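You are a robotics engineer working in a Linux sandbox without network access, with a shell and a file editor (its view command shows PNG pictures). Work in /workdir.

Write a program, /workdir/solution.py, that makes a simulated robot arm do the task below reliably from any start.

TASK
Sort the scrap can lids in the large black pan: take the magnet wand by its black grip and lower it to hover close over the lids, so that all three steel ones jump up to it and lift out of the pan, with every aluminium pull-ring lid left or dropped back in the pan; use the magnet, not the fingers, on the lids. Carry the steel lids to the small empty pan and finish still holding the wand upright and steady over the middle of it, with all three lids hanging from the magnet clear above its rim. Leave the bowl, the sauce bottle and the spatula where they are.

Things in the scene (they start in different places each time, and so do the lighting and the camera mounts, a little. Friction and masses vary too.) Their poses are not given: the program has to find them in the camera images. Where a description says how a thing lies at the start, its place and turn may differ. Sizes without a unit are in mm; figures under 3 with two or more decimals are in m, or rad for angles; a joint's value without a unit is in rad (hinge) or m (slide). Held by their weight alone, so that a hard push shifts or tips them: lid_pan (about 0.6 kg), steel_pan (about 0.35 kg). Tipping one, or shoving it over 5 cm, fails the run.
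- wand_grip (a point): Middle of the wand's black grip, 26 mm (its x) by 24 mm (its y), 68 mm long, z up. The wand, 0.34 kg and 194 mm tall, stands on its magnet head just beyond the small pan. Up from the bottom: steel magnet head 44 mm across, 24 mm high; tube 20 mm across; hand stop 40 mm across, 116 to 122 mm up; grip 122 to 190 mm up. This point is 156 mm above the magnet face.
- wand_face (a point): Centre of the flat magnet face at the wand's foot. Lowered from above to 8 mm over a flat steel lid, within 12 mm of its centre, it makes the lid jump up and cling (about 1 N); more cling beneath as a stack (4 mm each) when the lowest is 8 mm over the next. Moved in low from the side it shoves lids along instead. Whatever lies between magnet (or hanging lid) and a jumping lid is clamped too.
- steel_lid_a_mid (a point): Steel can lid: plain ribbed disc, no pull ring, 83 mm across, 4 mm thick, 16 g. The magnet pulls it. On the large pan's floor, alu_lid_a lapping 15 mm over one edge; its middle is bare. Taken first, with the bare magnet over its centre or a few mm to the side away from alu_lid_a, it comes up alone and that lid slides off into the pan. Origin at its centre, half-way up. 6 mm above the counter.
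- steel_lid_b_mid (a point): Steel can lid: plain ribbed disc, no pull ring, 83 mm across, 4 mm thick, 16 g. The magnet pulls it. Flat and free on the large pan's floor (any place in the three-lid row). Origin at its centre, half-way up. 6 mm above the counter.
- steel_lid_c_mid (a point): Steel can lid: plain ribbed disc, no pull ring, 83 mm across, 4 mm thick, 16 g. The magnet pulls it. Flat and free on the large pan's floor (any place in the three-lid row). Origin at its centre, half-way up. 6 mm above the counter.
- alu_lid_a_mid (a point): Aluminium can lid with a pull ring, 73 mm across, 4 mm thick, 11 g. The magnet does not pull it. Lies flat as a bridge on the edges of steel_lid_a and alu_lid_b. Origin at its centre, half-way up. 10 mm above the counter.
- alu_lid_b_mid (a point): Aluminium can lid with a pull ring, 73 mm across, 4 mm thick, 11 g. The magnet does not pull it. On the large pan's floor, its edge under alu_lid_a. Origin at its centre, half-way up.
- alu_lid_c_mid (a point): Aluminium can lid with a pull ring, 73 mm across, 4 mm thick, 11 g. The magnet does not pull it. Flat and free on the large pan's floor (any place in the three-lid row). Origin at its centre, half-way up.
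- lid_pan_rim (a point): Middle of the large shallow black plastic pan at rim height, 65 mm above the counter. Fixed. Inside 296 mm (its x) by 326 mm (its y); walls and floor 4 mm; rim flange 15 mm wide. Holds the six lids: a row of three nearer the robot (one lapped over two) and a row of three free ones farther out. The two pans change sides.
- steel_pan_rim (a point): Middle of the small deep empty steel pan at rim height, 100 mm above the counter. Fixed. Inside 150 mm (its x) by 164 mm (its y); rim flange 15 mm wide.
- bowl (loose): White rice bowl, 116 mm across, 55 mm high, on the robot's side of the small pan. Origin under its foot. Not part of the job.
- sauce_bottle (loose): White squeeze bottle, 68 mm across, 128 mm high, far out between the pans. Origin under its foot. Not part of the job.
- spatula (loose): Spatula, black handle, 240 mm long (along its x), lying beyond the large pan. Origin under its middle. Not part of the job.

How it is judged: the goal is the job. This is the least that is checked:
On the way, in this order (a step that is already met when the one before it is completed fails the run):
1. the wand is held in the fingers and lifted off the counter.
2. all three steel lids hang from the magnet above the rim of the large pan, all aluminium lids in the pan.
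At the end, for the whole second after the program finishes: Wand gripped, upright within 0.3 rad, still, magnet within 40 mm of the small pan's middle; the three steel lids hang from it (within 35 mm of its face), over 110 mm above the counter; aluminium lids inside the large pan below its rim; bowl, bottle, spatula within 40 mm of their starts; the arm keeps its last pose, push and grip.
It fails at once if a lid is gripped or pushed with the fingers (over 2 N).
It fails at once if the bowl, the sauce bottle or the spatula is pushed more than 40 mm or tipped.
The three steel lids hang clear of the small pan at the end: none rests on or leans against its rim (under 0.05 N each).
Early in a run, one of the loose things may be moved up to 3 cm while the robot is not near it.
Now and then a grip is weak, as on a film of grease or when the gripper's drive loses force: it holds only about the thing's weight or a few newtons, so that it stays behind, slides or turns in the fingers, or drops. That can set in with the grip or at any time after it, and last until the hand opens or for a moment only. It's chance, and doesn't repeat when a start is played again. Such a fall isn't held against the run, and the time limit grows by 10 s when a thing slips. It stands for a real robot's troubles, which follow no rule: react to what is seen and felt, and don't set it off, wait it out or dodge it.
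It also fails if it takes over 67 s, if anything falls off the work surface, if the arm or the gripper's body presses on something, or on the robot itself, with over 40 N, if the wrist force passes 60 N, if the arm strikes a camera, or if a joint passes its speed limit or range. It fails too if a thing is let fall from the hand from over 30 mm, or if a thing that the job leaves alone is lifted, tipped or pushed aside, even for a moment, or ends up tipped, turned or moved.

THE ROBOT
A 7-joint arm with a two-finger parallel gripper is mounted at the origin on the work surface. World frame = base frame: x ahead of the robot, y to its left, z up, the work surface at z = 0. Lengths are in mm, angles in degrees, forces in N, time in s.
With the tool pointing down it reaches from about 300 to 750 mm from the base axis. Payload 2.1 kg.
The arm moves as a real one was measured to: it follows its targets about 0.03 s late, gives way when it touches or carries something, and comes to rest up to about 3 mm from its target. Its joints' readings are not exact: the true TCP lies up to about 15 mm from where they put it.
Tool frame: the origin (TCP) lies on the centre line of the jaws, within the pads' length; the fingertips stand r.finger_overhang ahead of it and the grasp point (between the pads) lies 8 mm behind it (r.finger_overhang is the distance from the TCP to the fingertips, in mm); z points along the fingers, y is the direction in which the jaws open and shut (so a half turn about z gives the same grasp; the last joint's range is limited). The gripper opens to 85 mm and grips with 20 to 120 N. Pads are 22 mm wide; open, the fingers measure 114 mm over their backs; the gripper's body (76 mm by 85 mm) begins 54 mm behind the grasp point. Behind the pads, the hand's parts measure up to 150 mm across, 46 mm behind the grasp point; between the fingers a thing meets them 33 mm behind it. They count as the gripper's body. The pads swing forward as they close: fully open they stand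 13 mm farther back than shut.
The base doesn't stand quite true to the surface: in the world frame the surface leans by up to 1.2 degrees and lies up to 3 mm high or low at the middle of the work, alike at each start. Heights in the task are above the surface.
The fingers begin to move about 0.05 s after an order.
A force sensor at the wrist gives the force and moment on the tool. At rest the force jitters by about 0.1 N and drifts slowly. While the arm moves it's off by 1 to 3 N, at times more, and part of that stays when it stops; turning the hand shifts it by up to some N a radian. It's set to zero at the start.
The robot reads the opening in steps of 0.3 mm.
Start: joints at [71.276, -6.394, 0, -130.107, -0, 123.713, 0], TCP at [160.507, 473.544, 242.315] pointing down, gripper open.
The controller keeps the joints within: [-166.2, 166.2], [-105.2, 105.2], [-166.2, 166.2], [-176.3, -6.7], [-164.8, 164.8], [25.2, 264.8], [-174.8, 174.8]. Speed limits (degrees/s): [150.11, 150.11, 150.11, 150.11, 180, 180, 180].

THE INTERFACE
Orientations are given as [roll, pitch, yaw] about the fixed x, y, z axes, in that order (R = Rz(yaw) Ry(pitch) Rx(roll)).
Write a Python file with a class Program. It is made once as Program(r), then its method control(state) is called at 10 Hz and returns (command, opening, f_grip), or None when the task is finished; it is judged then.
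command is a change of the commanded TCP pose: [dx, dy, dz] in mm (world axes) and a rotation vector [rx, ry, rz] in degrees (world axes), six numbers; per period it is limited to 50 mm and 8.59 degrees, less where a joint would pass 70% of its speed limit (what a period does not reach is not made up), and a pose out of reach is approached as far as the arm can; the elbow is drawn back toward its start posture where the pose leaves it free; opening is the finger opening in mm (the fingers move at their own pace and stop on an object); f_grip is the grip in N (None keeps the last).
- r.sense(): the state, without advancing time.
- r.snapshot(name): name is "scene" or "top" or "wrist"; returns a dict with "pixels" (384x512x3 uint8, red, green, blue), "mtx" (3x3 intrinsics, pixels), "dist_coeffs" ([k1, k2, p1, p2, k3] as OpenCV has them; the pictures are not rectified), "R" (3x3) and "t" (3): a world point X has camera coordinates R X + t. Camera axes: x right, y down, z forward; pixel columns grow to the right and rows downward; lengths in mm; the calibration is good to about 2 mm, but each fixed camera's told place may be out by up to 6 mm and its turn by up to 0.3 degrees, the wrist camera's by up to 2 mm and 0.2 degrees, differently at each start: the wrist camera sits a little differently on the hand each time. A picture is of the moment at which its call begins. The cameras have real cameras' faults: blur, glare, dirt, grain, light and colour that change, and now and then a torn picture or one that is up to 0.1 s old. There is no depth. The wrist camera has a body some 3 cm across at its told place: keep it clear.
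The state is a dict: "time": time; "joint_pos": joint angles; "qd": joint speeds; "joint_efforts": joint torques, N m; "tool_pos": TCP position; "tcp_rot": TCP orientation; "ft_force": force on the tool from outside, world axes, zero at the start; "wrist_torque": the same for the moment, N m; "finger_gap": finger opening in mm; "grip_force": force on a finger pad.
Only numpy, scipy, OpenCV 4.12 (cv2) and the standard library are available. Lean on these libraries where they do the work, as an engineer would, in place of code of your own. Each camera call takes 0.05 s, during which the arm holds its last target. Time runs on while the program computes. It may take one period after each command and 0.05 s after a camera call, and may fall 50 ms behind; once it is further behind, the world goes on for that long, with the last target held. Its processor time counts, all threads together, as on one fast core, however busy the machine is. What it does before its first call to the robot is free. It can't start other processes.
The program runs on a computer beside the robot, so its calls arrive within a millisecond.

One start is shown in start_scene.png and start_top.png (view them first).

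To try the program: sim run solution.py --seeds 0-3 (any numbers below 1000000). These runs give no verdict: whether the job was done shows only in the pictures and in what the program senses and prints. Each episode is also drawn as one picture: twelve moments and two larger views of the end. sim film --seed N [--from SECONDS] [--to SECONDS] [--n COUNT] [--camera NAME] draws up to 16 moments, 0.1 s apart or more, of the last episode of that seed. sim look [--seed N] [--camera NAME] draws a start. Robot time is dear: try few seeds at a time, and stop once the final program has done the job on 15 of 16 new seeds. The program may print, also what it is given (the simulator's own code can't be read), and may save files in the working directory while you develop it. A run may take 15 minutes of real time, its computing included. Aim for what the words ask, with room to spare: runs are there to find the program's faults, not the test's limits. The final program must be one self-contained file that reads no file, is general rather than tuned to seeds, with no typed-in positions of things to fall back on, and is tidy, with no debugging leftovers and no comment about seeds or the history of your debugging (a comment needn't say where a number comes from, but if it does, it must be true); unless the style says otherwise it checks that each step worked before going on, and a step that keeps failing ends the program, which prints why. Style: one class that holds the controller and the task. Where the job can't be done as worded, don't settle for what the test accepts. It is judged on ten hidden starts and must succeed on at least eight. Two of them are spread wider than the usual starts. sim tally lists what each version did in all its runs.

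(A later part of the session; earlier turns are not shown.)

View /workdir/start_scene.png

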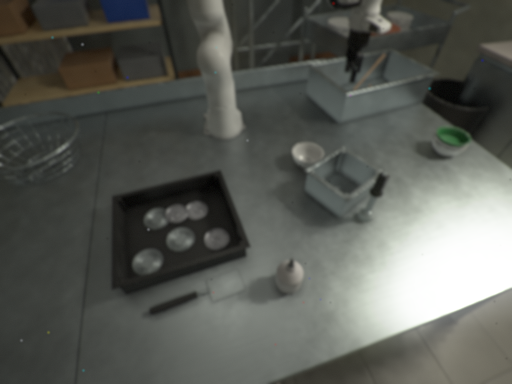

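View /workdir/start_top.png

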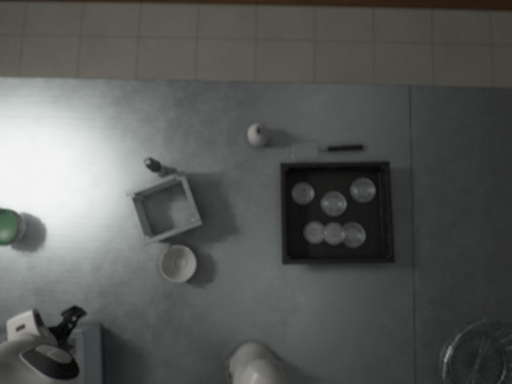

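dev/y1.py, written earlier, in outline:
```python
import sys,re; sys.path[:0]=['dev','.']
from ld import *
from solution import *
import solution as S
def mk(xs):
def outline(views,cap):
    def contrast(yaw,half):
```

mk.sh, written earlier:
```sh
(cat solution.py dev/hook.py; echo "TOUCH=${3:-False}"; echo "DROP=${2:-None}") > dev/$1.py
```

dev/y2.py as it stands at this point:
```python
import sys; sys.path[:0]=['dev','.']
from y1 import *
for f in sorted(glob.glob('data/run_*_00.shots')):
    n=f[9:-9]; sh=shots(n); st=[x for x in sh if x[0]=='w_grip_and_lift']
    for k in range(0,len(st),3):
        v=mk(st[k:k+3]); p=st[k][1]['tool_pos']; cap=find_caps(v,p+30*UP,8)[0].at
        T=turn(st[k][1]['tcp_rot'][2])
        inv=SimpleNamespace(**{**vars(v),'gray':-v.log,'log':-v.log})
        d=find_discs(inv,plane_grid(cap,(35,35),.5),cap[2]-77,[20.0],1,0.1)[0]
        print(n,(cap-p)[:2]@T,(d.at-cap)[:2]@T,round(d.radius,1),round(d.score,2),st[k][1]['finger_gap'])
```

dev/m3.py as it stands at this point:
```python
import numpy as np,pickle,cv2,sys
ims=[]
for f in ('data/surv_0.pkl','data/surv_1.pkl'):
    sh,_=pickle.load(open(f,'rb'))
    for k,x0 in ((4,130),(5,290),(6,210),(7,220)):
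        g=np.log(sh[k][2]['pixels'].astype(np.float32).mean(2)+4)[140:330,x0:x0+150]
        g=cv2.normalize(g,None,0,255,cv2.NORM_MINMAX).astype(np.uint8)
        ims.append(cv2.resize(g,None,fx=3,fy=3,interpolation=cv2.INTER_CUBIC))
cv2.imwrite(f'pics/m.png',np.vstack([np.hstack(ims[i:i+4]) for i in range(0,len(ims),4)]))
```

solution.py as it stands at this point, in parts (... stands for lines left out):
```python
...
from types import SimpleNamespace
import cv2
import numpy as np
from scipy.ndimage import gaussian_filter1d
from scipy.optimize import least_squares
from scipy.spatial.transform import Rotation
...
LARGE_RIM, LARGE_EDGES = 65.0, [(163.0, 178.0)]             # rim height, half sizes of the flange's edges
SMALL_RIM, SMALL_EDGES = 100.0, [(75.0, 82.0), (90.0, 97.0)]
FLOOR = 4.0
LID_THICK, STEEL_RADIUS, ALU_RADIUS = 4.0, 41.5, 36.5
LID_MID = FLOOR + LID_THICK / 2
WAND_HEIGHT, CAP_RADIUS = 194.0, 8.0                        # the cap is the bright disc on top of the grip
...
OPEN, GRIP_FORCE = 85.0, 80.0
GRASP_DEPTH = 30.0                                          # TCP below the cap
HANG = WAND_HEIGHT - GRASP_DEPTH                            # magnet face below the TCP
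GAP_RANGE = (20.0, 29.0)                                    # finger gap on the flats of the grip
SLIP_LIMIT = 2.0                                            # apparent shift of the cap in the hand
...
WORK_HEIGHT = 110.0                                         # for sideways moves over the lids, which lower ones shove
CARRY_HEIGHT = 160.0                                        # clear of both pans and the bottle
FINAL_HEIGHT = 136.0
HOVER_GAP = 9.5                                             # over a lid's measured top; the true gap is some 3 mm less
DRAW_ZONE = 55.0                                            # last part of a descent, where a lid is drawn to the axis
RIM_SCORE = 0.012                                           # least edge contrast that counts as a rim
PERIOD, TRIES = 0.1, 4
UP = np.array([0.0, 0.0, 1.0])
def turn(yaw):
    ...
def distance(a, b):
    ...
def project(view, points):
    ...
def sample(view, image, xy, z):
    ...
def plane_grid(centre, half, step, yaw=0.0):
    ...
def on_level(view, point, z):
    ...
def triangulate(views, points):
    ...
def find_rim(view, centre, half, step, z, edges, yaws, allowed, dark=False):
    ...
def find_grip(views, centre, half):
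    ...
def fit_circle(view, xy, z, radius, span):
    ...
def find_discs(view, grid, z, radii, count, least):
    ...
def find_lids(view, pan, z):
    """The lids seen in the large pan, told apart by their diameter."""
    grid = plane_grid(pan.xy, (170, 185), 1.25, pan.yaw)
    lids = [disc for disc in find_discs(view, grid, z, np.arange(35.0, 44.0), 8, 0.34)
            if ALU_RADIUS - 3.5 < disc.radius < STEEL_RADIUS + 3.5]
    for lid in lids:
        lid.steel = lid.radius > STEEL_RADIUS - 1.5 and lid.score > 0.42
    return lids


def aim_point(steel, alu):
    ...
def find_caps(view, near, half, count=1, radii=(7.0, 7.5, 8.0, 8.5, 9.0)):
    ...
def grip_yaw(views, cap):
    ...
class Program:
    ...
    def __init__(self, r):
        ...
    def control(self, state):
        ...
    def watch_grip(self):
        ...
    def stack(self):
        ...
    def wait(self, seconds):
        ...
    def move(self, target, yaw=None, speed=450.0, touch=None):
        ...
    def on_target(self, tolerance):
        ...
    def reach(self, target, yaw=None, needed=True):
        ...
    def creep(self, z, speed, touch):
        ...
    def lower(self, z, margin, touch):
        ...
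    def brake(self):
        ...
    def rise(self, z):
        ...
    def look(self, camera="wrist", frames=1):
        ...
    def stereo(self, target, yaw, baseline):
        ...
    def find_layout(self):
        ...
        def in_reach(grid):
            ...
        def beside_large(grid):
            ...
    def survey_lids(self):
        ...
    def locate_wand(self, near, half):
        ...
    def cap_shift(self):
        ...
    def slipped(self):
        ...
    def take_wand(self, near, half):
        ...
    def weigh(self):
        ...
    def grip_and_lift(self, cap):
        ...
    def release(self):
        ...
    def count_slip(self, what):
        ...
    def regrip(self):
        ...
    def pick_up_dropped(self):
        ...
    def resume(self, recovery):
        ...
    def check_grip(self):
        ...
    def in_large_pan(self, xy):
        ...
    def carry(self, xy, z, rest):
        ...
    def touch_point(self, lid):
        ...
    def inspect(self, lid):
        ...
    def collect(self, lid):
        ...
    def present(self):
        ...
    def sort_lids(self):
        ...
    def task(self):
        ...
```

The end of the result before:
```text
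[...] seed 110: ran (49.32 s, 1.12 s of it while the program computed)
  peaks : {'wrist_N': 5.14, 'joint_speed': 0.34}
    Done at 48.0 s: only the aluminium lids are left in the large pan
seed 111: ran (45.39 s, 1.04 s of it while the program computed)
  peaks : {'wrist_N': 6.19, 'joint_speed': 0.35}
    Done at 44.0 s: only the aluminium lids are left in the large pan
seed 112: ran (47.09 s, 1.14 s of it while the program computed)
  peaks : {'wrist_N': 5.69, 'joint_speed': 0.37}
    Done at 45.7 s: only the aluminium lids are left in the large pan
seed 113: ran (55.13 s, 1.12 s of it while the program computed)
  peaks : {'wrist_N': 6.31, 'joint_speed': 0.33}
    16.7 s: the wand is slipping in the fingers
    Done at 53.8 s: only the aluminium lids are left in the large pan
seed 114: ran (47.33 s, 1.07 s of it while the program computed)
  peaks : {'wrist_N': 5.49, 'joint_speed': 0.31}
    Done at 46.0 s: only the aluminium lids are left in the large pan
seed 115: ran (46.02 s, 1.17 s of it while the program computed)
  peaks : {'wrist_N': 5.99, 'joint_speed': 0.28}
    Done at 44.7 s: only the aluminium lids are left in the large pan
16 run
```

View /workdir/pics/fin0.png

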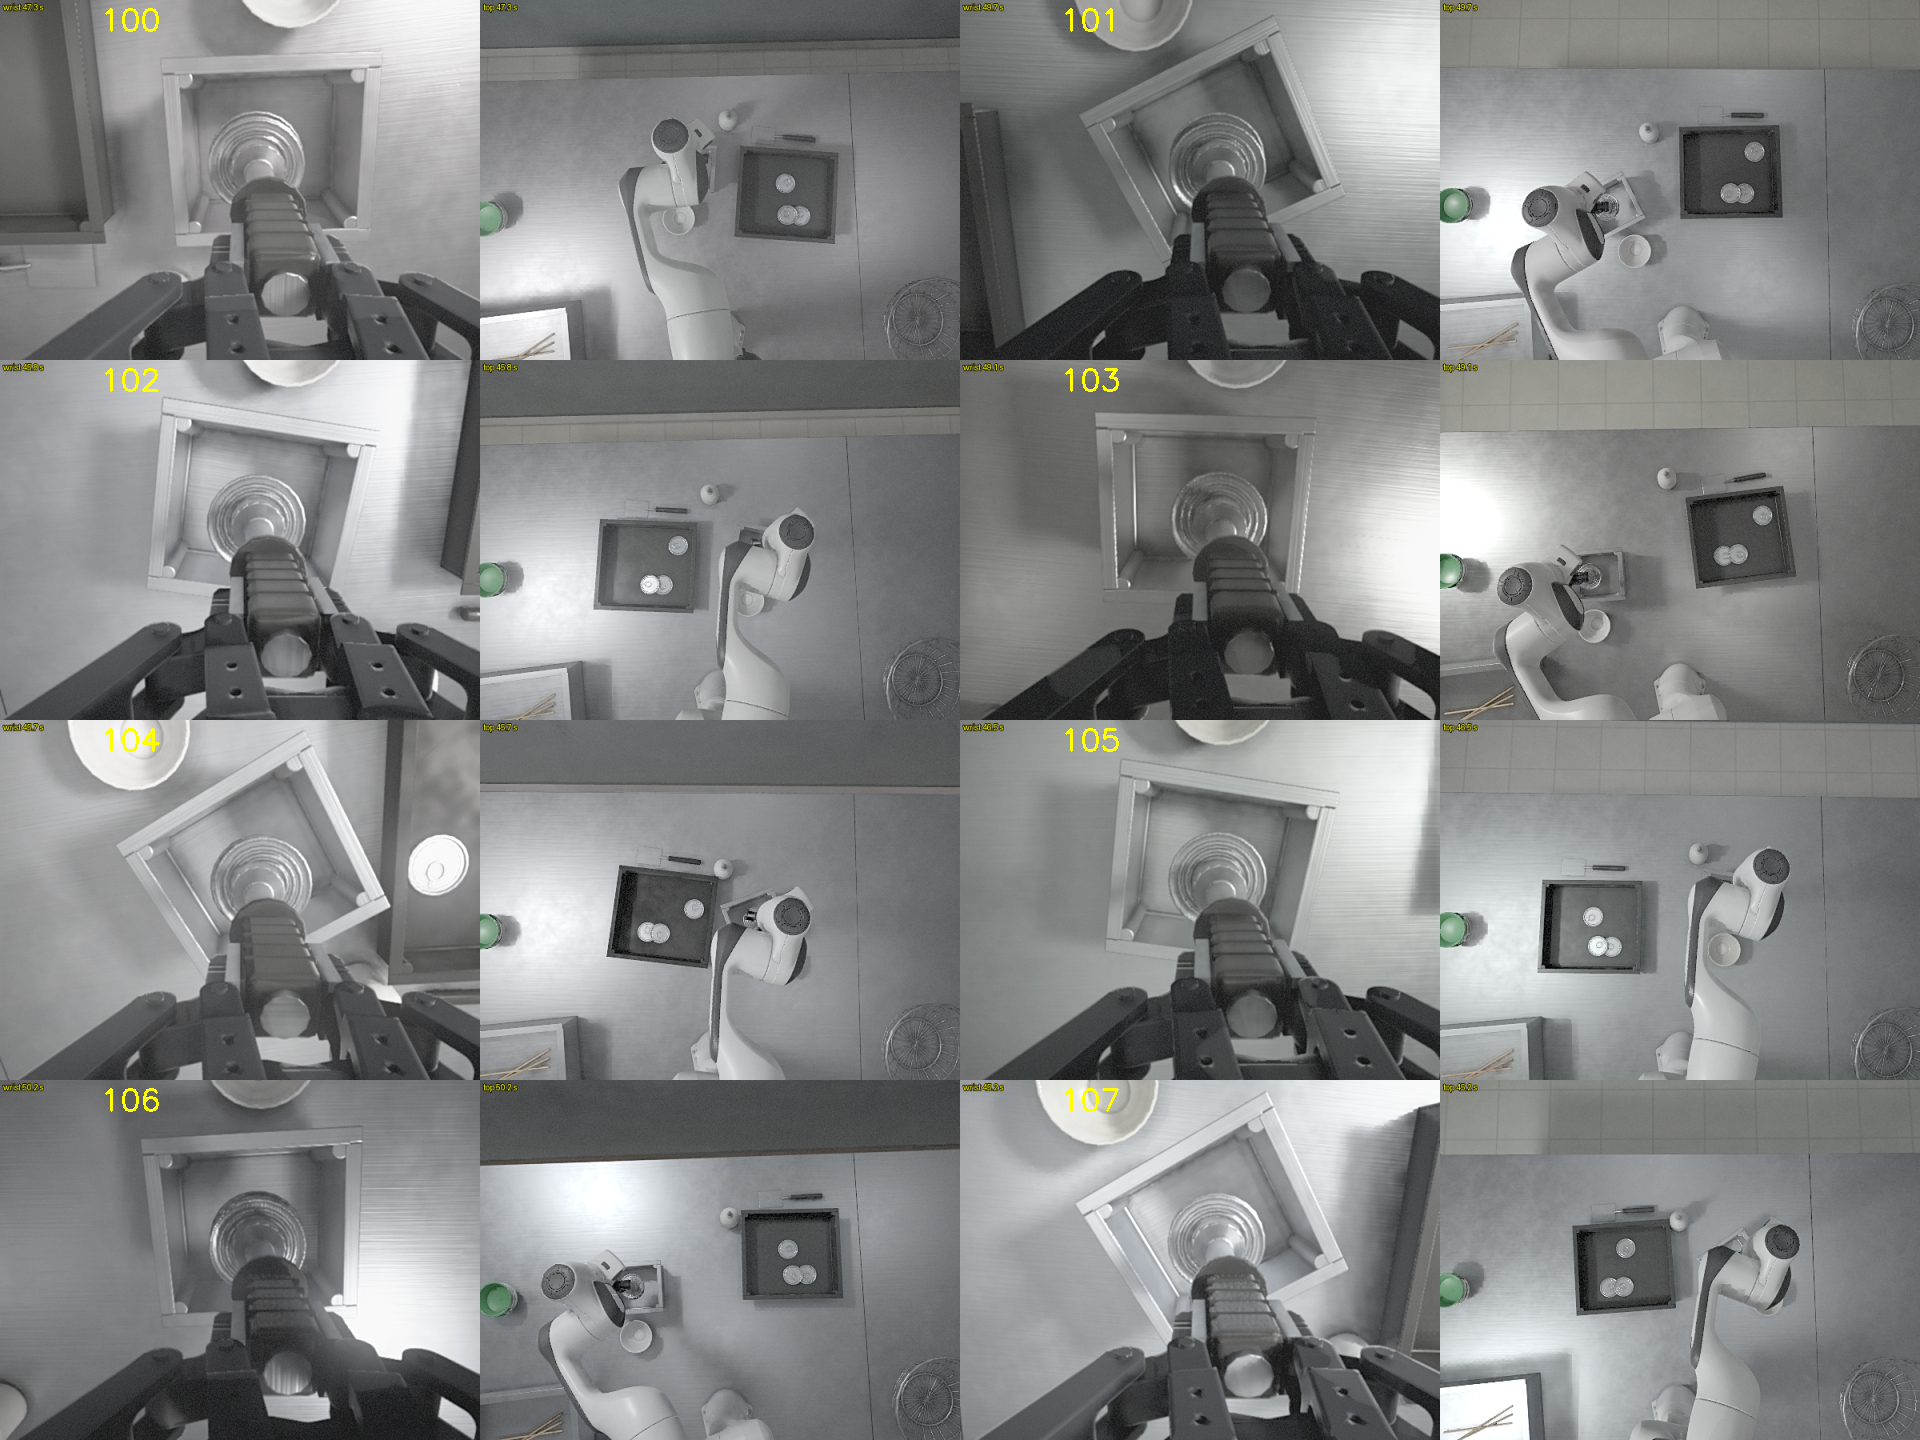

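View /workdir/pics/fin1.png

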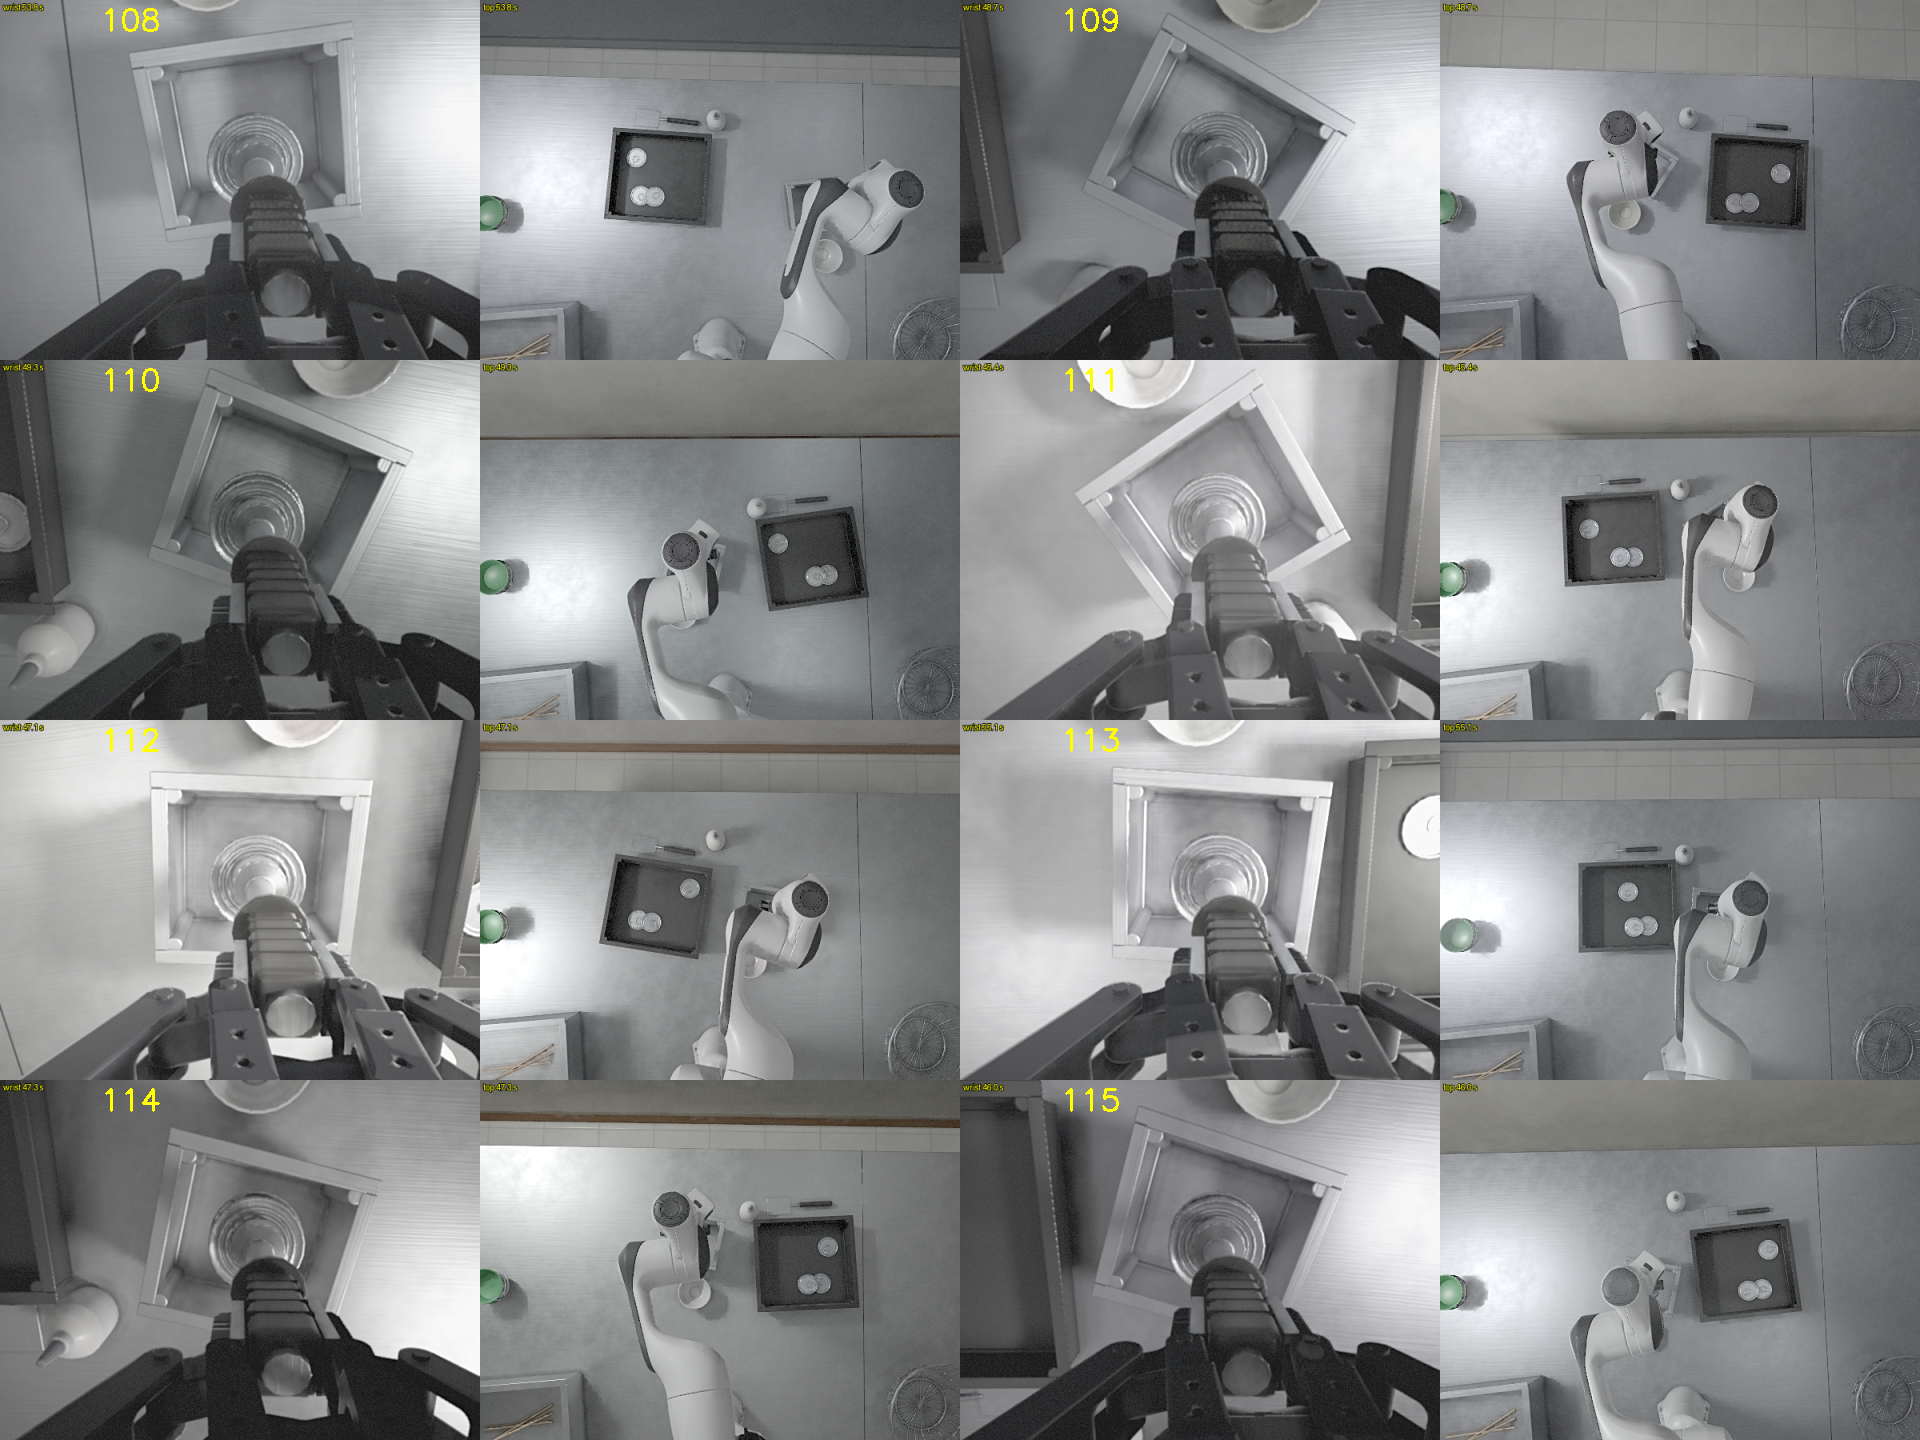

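```bash
cd /workdir; sim film --seed 108 --from 17 --to 47 --n 16 --camera wrist; sim tally | tail -30; python3 -m pyflakes solution.py 2>/dev/null; grep -n -i -E "seed|open\(|pickle|debug" solution.py
```

```text
picture: /workdir/pics/part_4_108.png
versions 1-8: 30 runs
version 9, dev/reach.py: 1 runs, on seeds 0; peak wrist force 3 N, highest fall 0 mm, largest shift of a thing to be left alone 0 mm
version 10, dev/t.py: 8 runs, on seeds 9,12-13,15-19; peak wrist force 25 N, highest fall 11 mm, largest shift of a thing to be left alone 0 mm
version 11, dev/t.py: 1 runs, on seeds 9; peak wrist force 6 N, highest fall 8 mm, largest shift of a thing to be left alone 0 mm
version 12, dev/d1.py: 1 runs, on seeds 5; peak wrist force 5 N, highest fall 77 mm, largest shift of a thing to be left alone 0 mm
version 13, dev/d2.py: 1 runs, on seeds 20; peak wrist force 6 N, highest fall 17 mm, largest shift of a thing to be left alone 0 mm
version 14, dev/d3.py: 1 runs, on seeds 7; peak wrist force 6 N, highest fall 98 mm, largest shift of a thing to be left alone 0 mm
version 15, dev/d4.py: 1 runs, on seeds 21; peak wrist force 7 N, highest fall 109 mm, largest shift of a thing to be left alone 0 mm
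version 16, dev/d1.py: 1 runs, on seeds 5; peak wrist force 6 N, highest fall 34 mm, largest shift of a thing to be left alone 0 mm
version 17, dev/d2.py: 1 runs, on seeds 20; peak wrist force 6 N, highest fall 27 mm, largest shift of a thing to be left alone 0 mm
version 18, dev/d3.py: 1 runs, on seeds 7; peak wrist force 7 N, highest fall 109 mm, largest shift of a thing to be left alone 0 mm
version 19, dev/t.py: 1 runs, on seeds 22; peak wrist force 7 N, highest fall 7 mm, largest shift of a thing to be left alone 0 mm
version 20, solution.py as it stands: 16 runs, on seeds 100-115; peak wrist force 15 N, highest fall 12 mm, largest shift of a thing to be left alone 0 mm
```

View /workdir/pics/part_4_108.png

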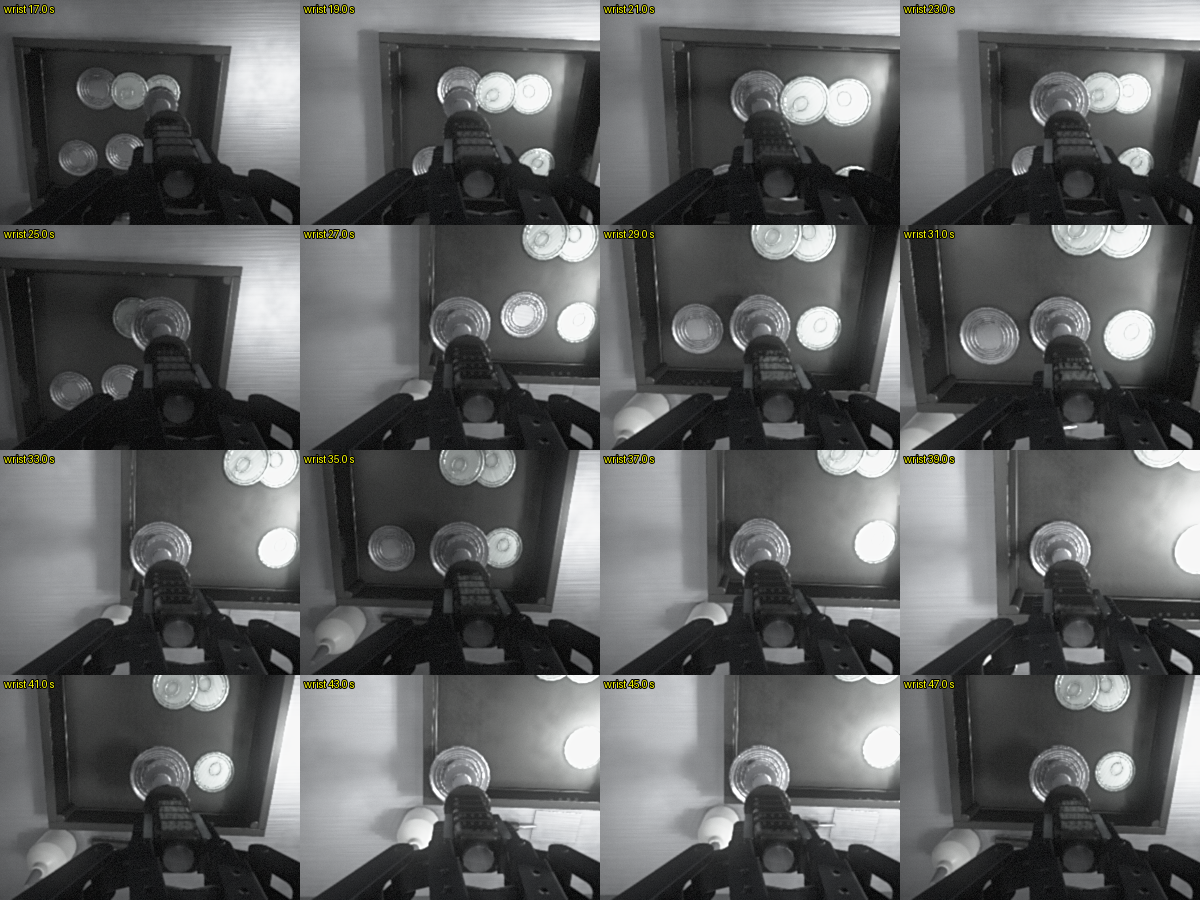

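```bash
cd /workdir; sh dev/mk.sh t; sim run dev/t.py --seeds 108-108 | grep -v drawn | tee /tmp/o; n=$(grep " log " /tmp/o | awk '{print $2}'); grep -E "^(3[3-9]|4[0-9])\." data/run_$n.txt | grep -v "^[0-9.]* find_discs \[[^]]*\] r[5-9]\.[0-9] s"|cut -c1-240; head -1 data/run_$n.txt
cat > dev/y4.py <<'E'
import sys,re; sys.path[:0]=['dev','.']
from y1 import *
rows=[]; ims=[]
for f in sorted(glob.glob('data/run_*_00.shots')):
    n=f[9:-9]; sh=shots(n); notes=open(f'data/run_{n}.txt').read().split('\n')
    m=re.search(r'\[\s*(\S+)\s+(\S+?)\s*\] (\S+)',notes[0]); pan=SimpleNamespace(xy=np.array([float(m[1]),float(m[2])]),yaw=float(m[3]))
    for tag in ('w_inspect','t_sort_lids'):
      st=[x for x in sh if x[0]==tag]
      for k in range(0,len(st)-2,3):
        v=mk(st[k:k+3]); mag=on_level(v,st[k][1]['tool_pos']-HANG*UP,6)
        for d in find_lids(v,pan,6):
            if d.radius<39.5 or (tag[0]=='w' and distance(d.at,mag)<30): continue
            a=np.linspace(0,6.28,60); sp=np.c_[np.cos(a),np.sin(a)]
            P=sample(v,v.log,d.at[:2]+sp[None]*np.array([d.radius-8,d.radius-5,d.radius-2.5,d.radius+4])[:,None,None],6)
            c=P[:3].mean(0)-P[3]
            q=(d.at[:2]-pan.xy)@turn(pan.yaw)
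            rows.append((round(d.score,2),round(float(d.radius),1),round(float(np.median(c)),2),round(float(np.percentile(c,25)),2),q.round().tolist(),n,tag))
            ims.append((d.score,sample(v,v.log,plane_grid(d.at,(60,60),1.2),6),rows[-1]))
ims.sort(key=lambda r:r[0]); print(len(ims))
out=[]
for s,p,r in ims[:120]:
    p=cv2.cvtColor(cv2.normalize(p,None,0,255,cv2.NORM_MINMAX).astype(np.uint8),cv2.COLOR_GRAY2BGR); cv2.putText(p,'%.2f %.2f'%(r[0],r[2]),(0,12),0,.45,(0,255,255),1); cv2.putText(p,'%d %d'%tuple(r[4]),(0,96),0,.45,(0,255,0),1); out.append(p)
cv2.imwrite('pics/m.png',np.vstack([np.hstack(out[i:i+15]) for i in range(0,120,15)]))
print(sorted(r[2] for r in rows)[:60])
E
python3 dev/y4.py
```

View /workdir/pics/m.png

```text
seed 108: ran (49.06 s, 1.21 s of it while the program computed)
  peaks (forces smoothed over 0.04 s; joint_speed as a share of its limit): {'wrist_N': 5.63, 'joint_speed': 0.34}
  printed:
    log 2248954_26988
    Stopped at 47.7 s: only 2 of the aluminium lids are seen in the large pan
1 run
33.2 find_discs [648.4 327.3] r36.4 s0.64 | [504.5 250.1] r35.1 s0.45 | [648.9 131.9] r37.8 s0.40
34.9 find_discs [650.  126.9] r42.0 s0.83 | [649.3 328. ] r36.6 s0.69 | [504.  252.2] r37.3 s0.52 | [507.4 305.5] r36.5 s0.43 | [687.2 105.9] r40.0 s0.40 | [681.1 335.7] r38.3 s0.39 | [692.8 193.9] r33.2 s0.39
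39.0 lower to 186.9: touched False at 186.0
41.6 find_discs [649.3 327.8] r36.7 s0.69 | [504.1 252.2] r37.3 s0.53 | [507.4 305.4] r36.4 s0.42 | [681.  101.4] r42.1 s0.41 | [680.2 336.1] r37.9 s0.39
46.1 find_rim 0.140 [ 502.6 -321.8] 7.0
47.1 find_discs [637.9 320.2] r35.8 s0.63 | [497.8 305.4] r32.7 s0.48 | [493.2 245.6] r34.9 s0.47
0.0 find_rim 0.032 [565. 225.] 0.0
189
[0.05, 0.1, 0.12, 0.13, 0.14, 0.14, 0.15, 0.16, 0.17, 0.18, 0.19, 0.19, 0.19, 0.2, 0.2, 0.2, 0.21, 0.21, 0.22, 0.23, 0.23, 0.24, 0.24, 0.24, 0.25, 0.26, 0.27, 0.27, 0.28, 0.28, 0.28, 0.29, 0.31, 0.31, 0.31, 0.32, 0.33, 0.33, 0.34, 0.36, 0.37, 0.37, 0.38, 0.38, 0.4, 0.4, 0.41, 0.42, 0.42, 0.48, 0.49, 0.51, 0.52, 0.55, 0.59, 0.62, 0.63, 0.63, 0.63, 0.65]
```

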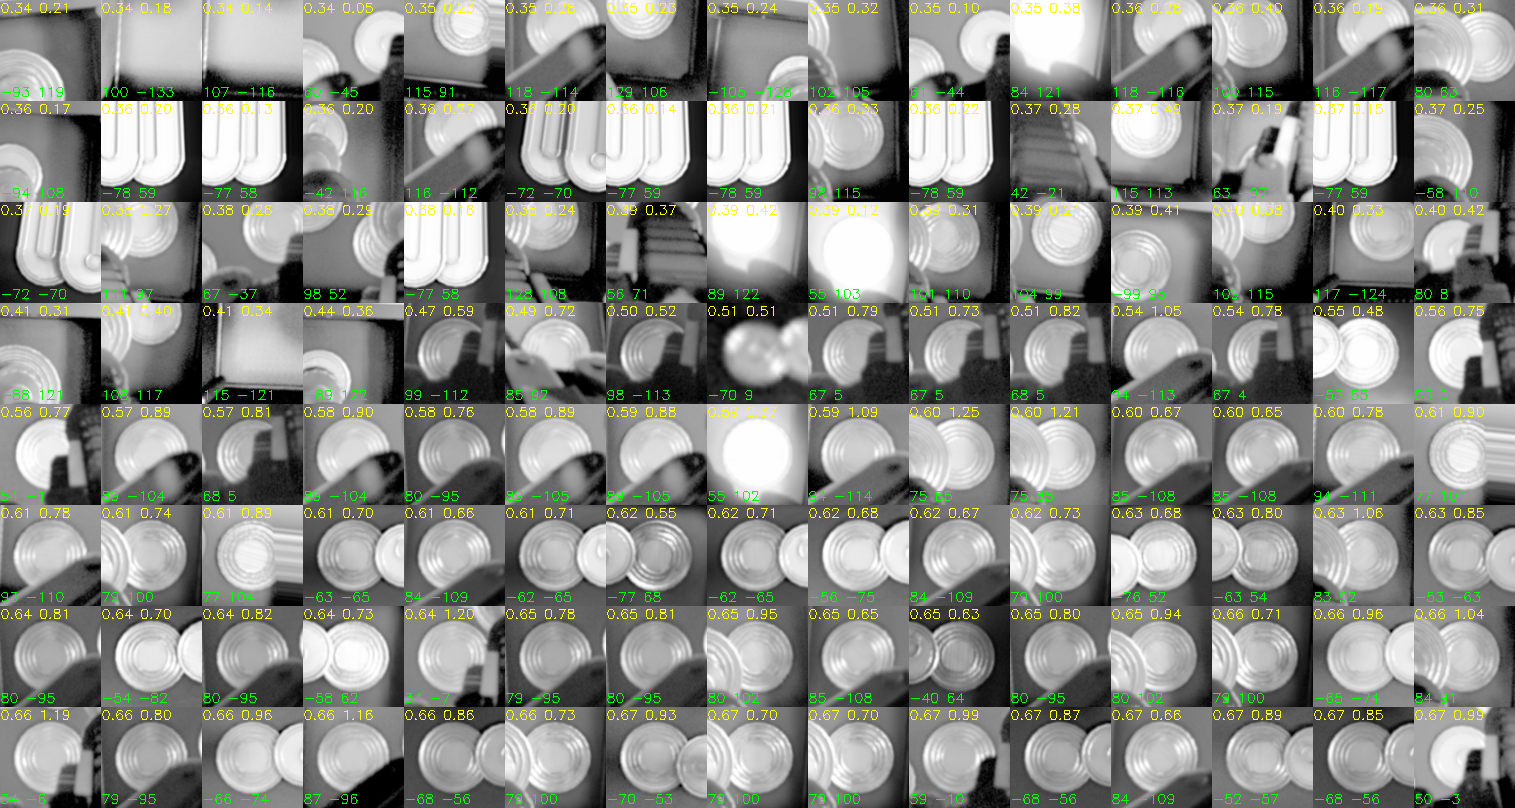

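```bash
cd /workdir; python3 - <<'E'
s=open('solution.py').read()
def rep(a,b):
    global s
    assert s.count(a)==1,a
    s=s.replace(a,b)
rep("if ALU_RADIUS - 3.5 < disc.radius","if ALU_RADIUS - 5.5 < disc.radius")
rep("        lid.steel = lid.radius > STEEL_RADIUS - 1.5 and lid.score > 0.42\n","        lid.steel = lid.radius > STEEL_RADIUS - 1.5 and lid.score > 0.5     # a pan corner is not that round\n")
open('solution.py','w').write(s)
E
sim run solution.py --seeds 200-215 | tee /tmp/final | grep -v -E "drawn|printed:" | sed 's/(forces smoothed.*limit)//'; python3 - <<'E'
import cv2,numpy as np,re
fs=re.findall(r'seed (\d+) drawn, picture: (\S+)',open('/tmp/final').read())
ims=[]
for n,f in fs:
    im=cv2.imread(f)[675:]; im=(255*(im/255.)**.7).astype(np.uint8); im=cv2.resize(im,None,fx=.8,fy=.8,interpolation=cv2.INTER_AREA); cv2.putText(im,n,(100,30),0,1,(0,255,255),2); ims.append(im)
for k in (0,1): cv2.imwrite(f'pics/fin{k}.png',np.vstack([np.hstack(ims[i:i+2]) for i in range(8*k,8*k+8,2)]))
E
sim tally | tail -2
```

View /workdir/pics/fin0.png

View /workdir/pics/fin1.png

```text
seed 200: ran (45.88 s, 1.03 s of it while the program computed)
  peaks : {'wrist_N': 5.72, 'joint_speed': 0.31}
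    Done at 44.5 s: only the aluminium lids are left in the large pan
seed 201: ran (44.63 s, 1.18 s of it while the program computed)
  peaks : {'wrist_N': 5.35, 'joint_speed': 0.3}
    Done at 43.3 s: only the aluminium lids are left in the large pan
seed 202: ran (44.96 s, 1.01 s of it while the program computed)
  peaks : {'wrist_N': 6.44, 'joint_speed': 0.38}
    Done at 43.6 s: only the aluminium lids are left in the large pan
seed 203: ran (45.68 s, 1.27 s of it while the program computed)
  peaks : {'wrist_N': 5.23, 'joint_speed': 0.41}
    Done at 44.3 s: only the aluminium lids are left in the large pan
seed 204: ran (46.78 s, 1.23 s of it while the program computed)
  peaks : {'wrist_N': 5.42, 'joint_speed': 0.29}
    Done at 45.4 s: only the aluminium lids are left in the large pan
seed 205: ran (47.21 s, 1.16 s of it while the program computed)
  peaks : {'wrist_N': 6.36, 'joint_speed': 0.27}
    Done at 45.9 s: only the aluminium lids are left in the large pan
seed 206: ran (46.76 s, 1.21 s of it while the program computed)
  peaks : {'wrist_N': 5.11, 'joint_speed': 0.37}
    Done at 45.4 s: only the aluminium lids are left in the large pan
seed 207: ran (46.62 s, 1.17 s of it while the program computed)
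  peaks : {'wrist_N': 5.4, 'joint_speed': 0.38}
    Done at 45.3 s: only the aluminium lids are left in the large pan
seed 208: ran (44.46 s, 1.31 s of it while the program computed)
  peaks : {'wrist_N': 5.86, 'joint_speed': 0.36}
    Done at 43.1 s: only the aluminium lids are left in the large pan
seed 209: ran (48.48 s, 1.12 s of it while the program computed)
  peaks : {'wrist_N': 6.22, 'joint_speed': 0.37}
    Done at 47.1 s: only the aluminium lids are left in the large pan
seed 210: ran (48.89 s, 1.09 s of it while the program computed)
  peaks : {'wrist_N': 6.48, 'joint_speed': 0.28}
    Done at 47.5 s: only the aluminium lids are left in the large pan
seed 211: ran (45.29 s, 1.24 s of it while the program computed)
  peaks : {'wrist_N': 6.25, 'joint_speed': 0.36}
    Done at 43.9 s: only the aluminium lids are left in the large pan
seed 212: ran (55.31 s, 1.16 s of it while the program computed)
  peaks : {'wrist_N': 6.19, 'joint_speed': 0.27}
    13.2 s: the wand did not come up firmly (felt -1.5 N)
    Done at 54.0 s: only the aluminium lids are left in the large pan
seed 213: ran (47.79 s, 1.24 s of it while the program computed)
  peaks : {'wrist_N': 6.01, 'joint_speed': 0.36}
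    Done at 46.4 s: only the aluminium lids are left in the large pan
seed 214: ran (46.9 s, 1.0 s of it while the program computed)
  peaks : {'wrist_N': 5.25, 'joint_speed': 0.4}
    Done at 45.5 s: only the aluminium lids are left in the large pan
seed 215: ran (58.68 s, 1.28 s of it while the program computed)
  peaks : {'wrist_N': 6.24, 'joint_speed': 0.28}
    23.2 s: the wand is slipping in the fingers
    Done at 57.3 s: only the aluminium lids are left in the large pan
16 run
version 21, dev/t.py: 1 runs, on seeds 108; peak wrist force 6 N, highest fall 8 mm, largest shift of a thing to be left alone 0 mm
version 22, solution.py as it stands: 16 runs, on seeds 200-215; peak wrist force 6 N, highest fall 10 mm, largest shift of a thing to be left alone 0 mm
```

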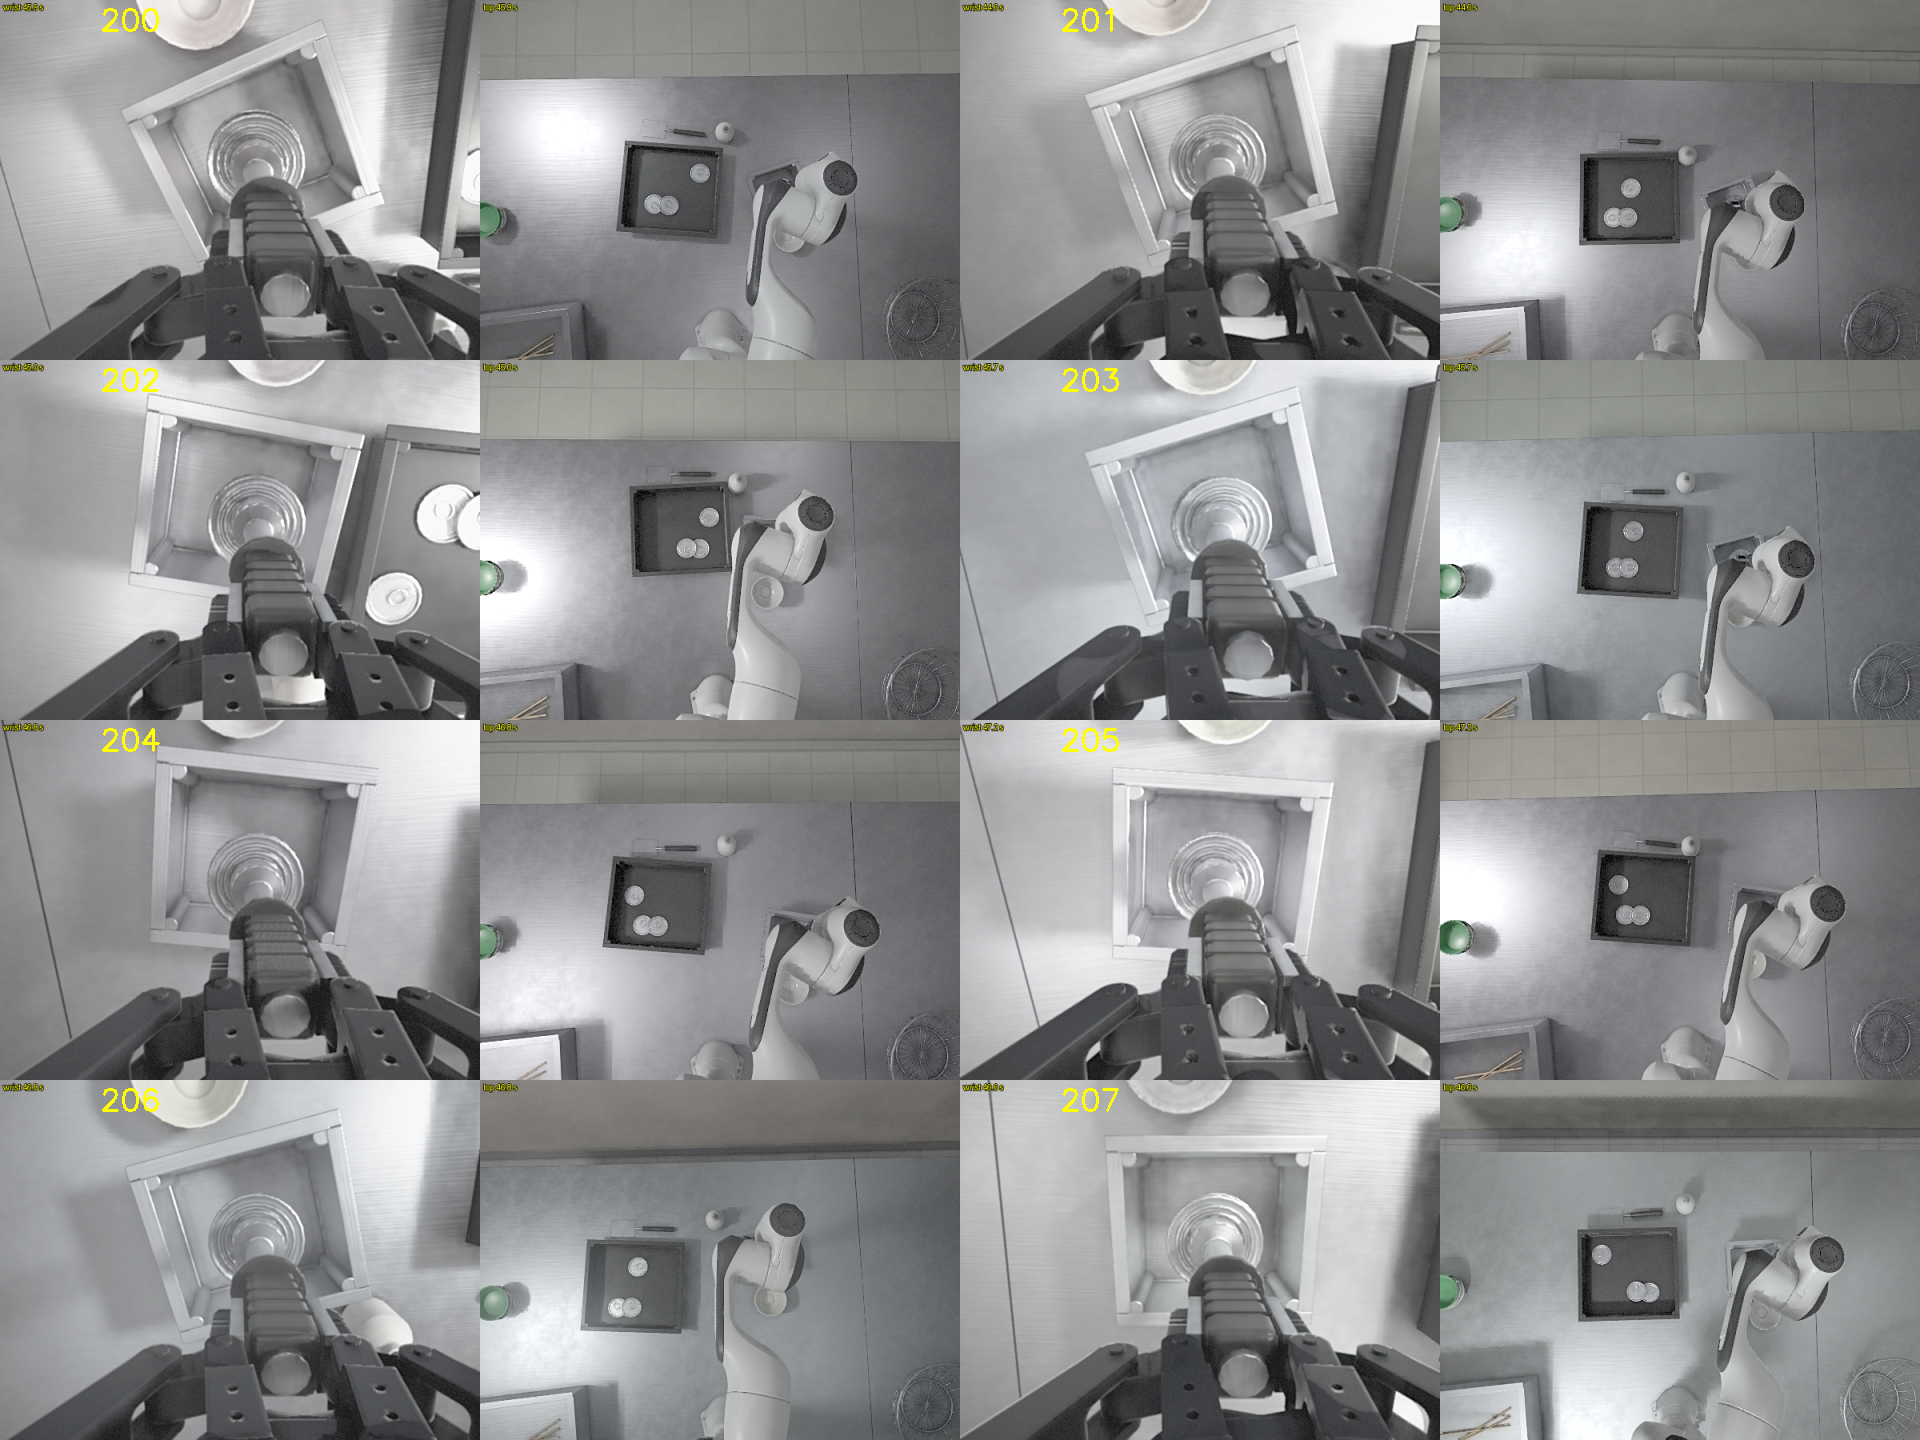

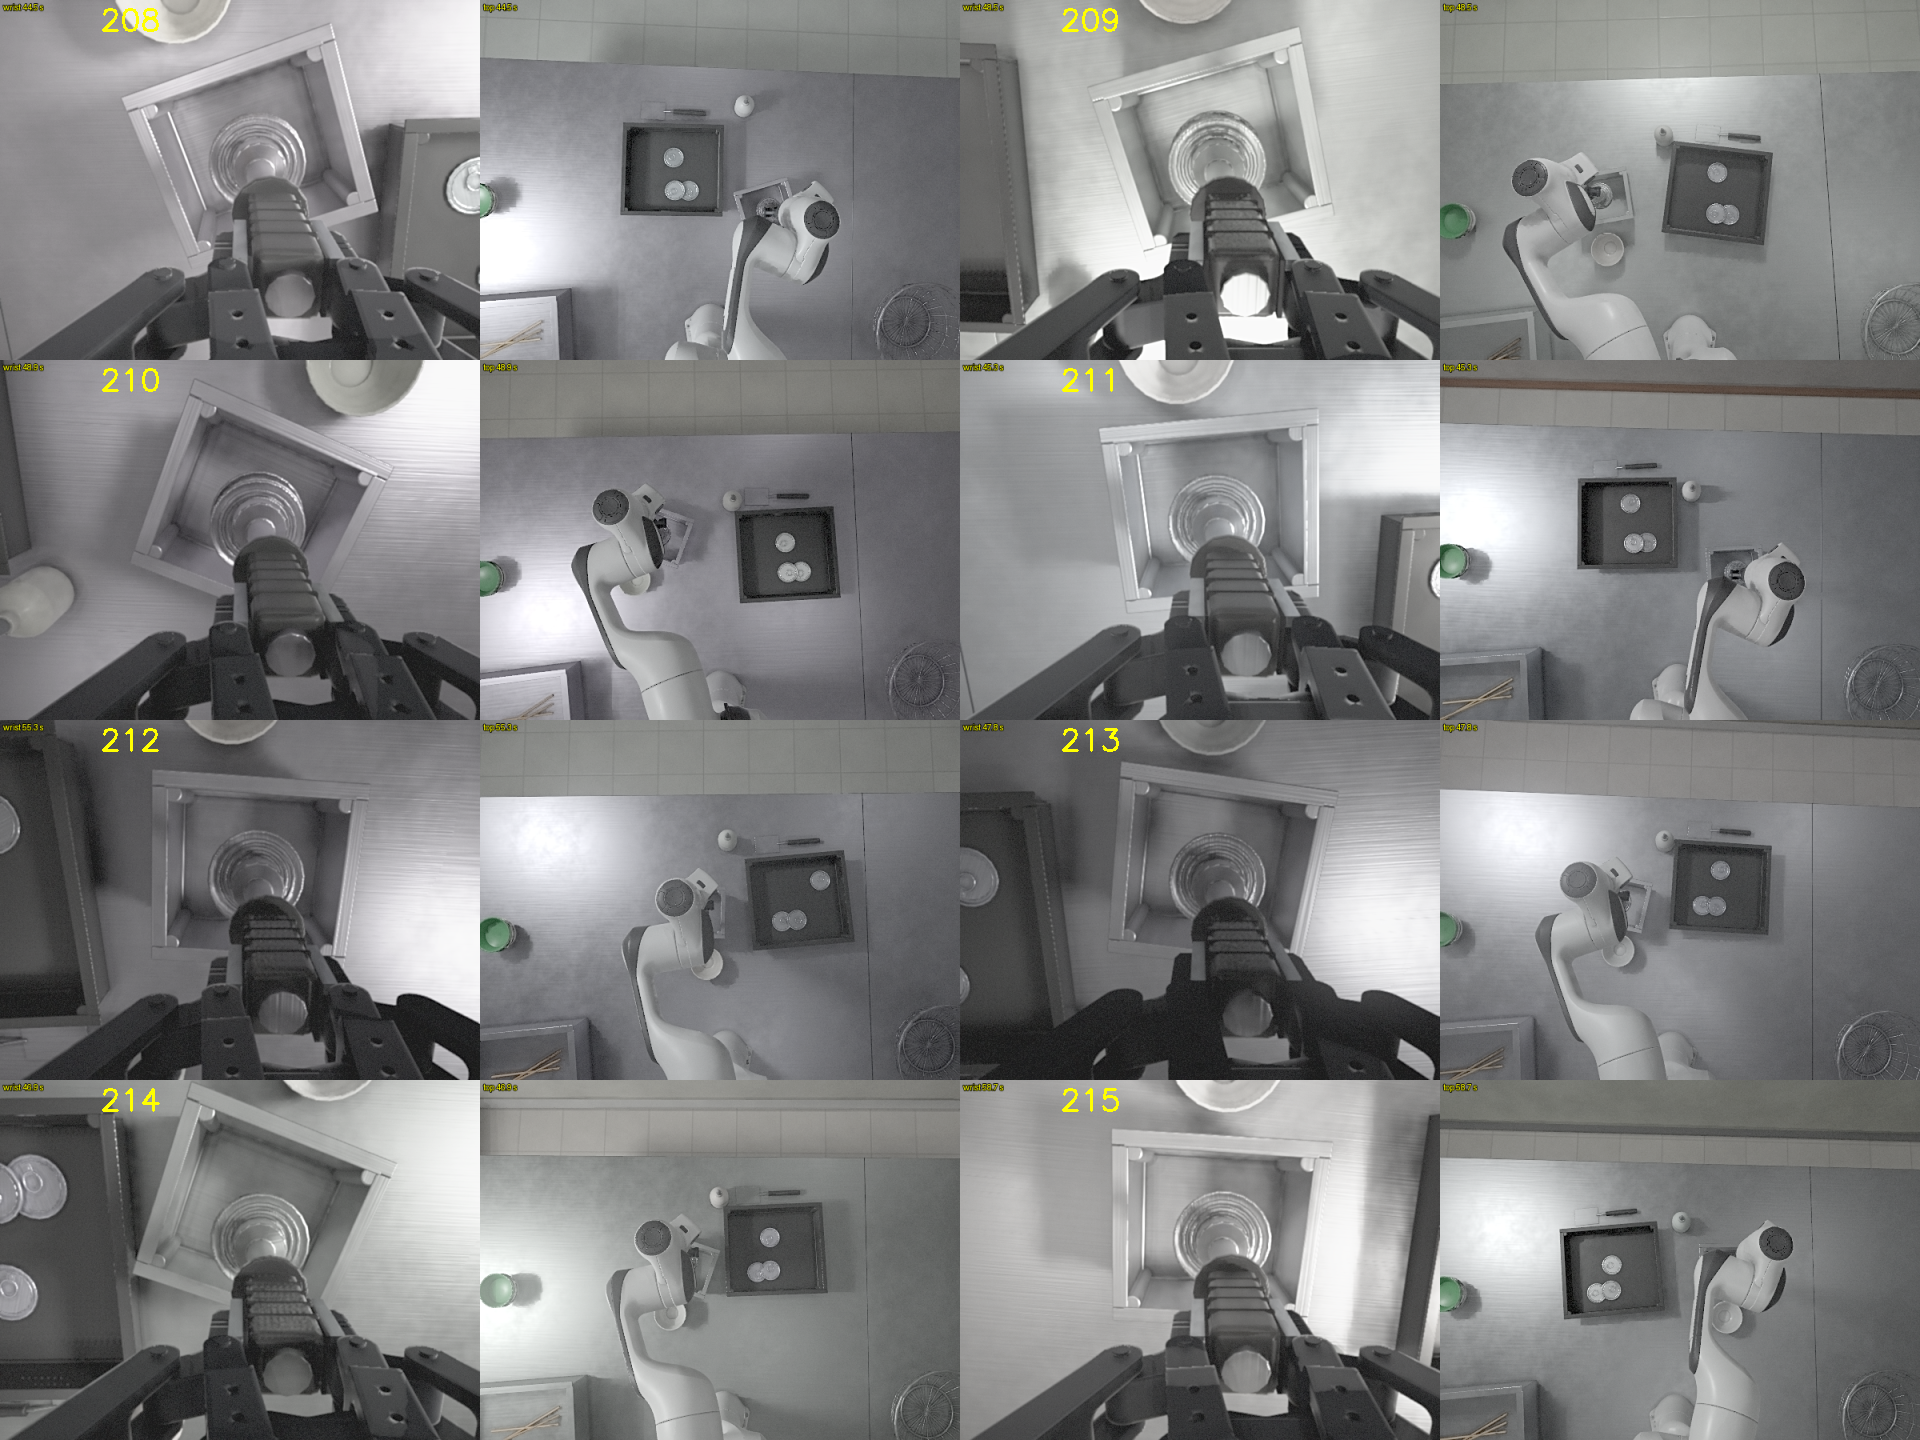

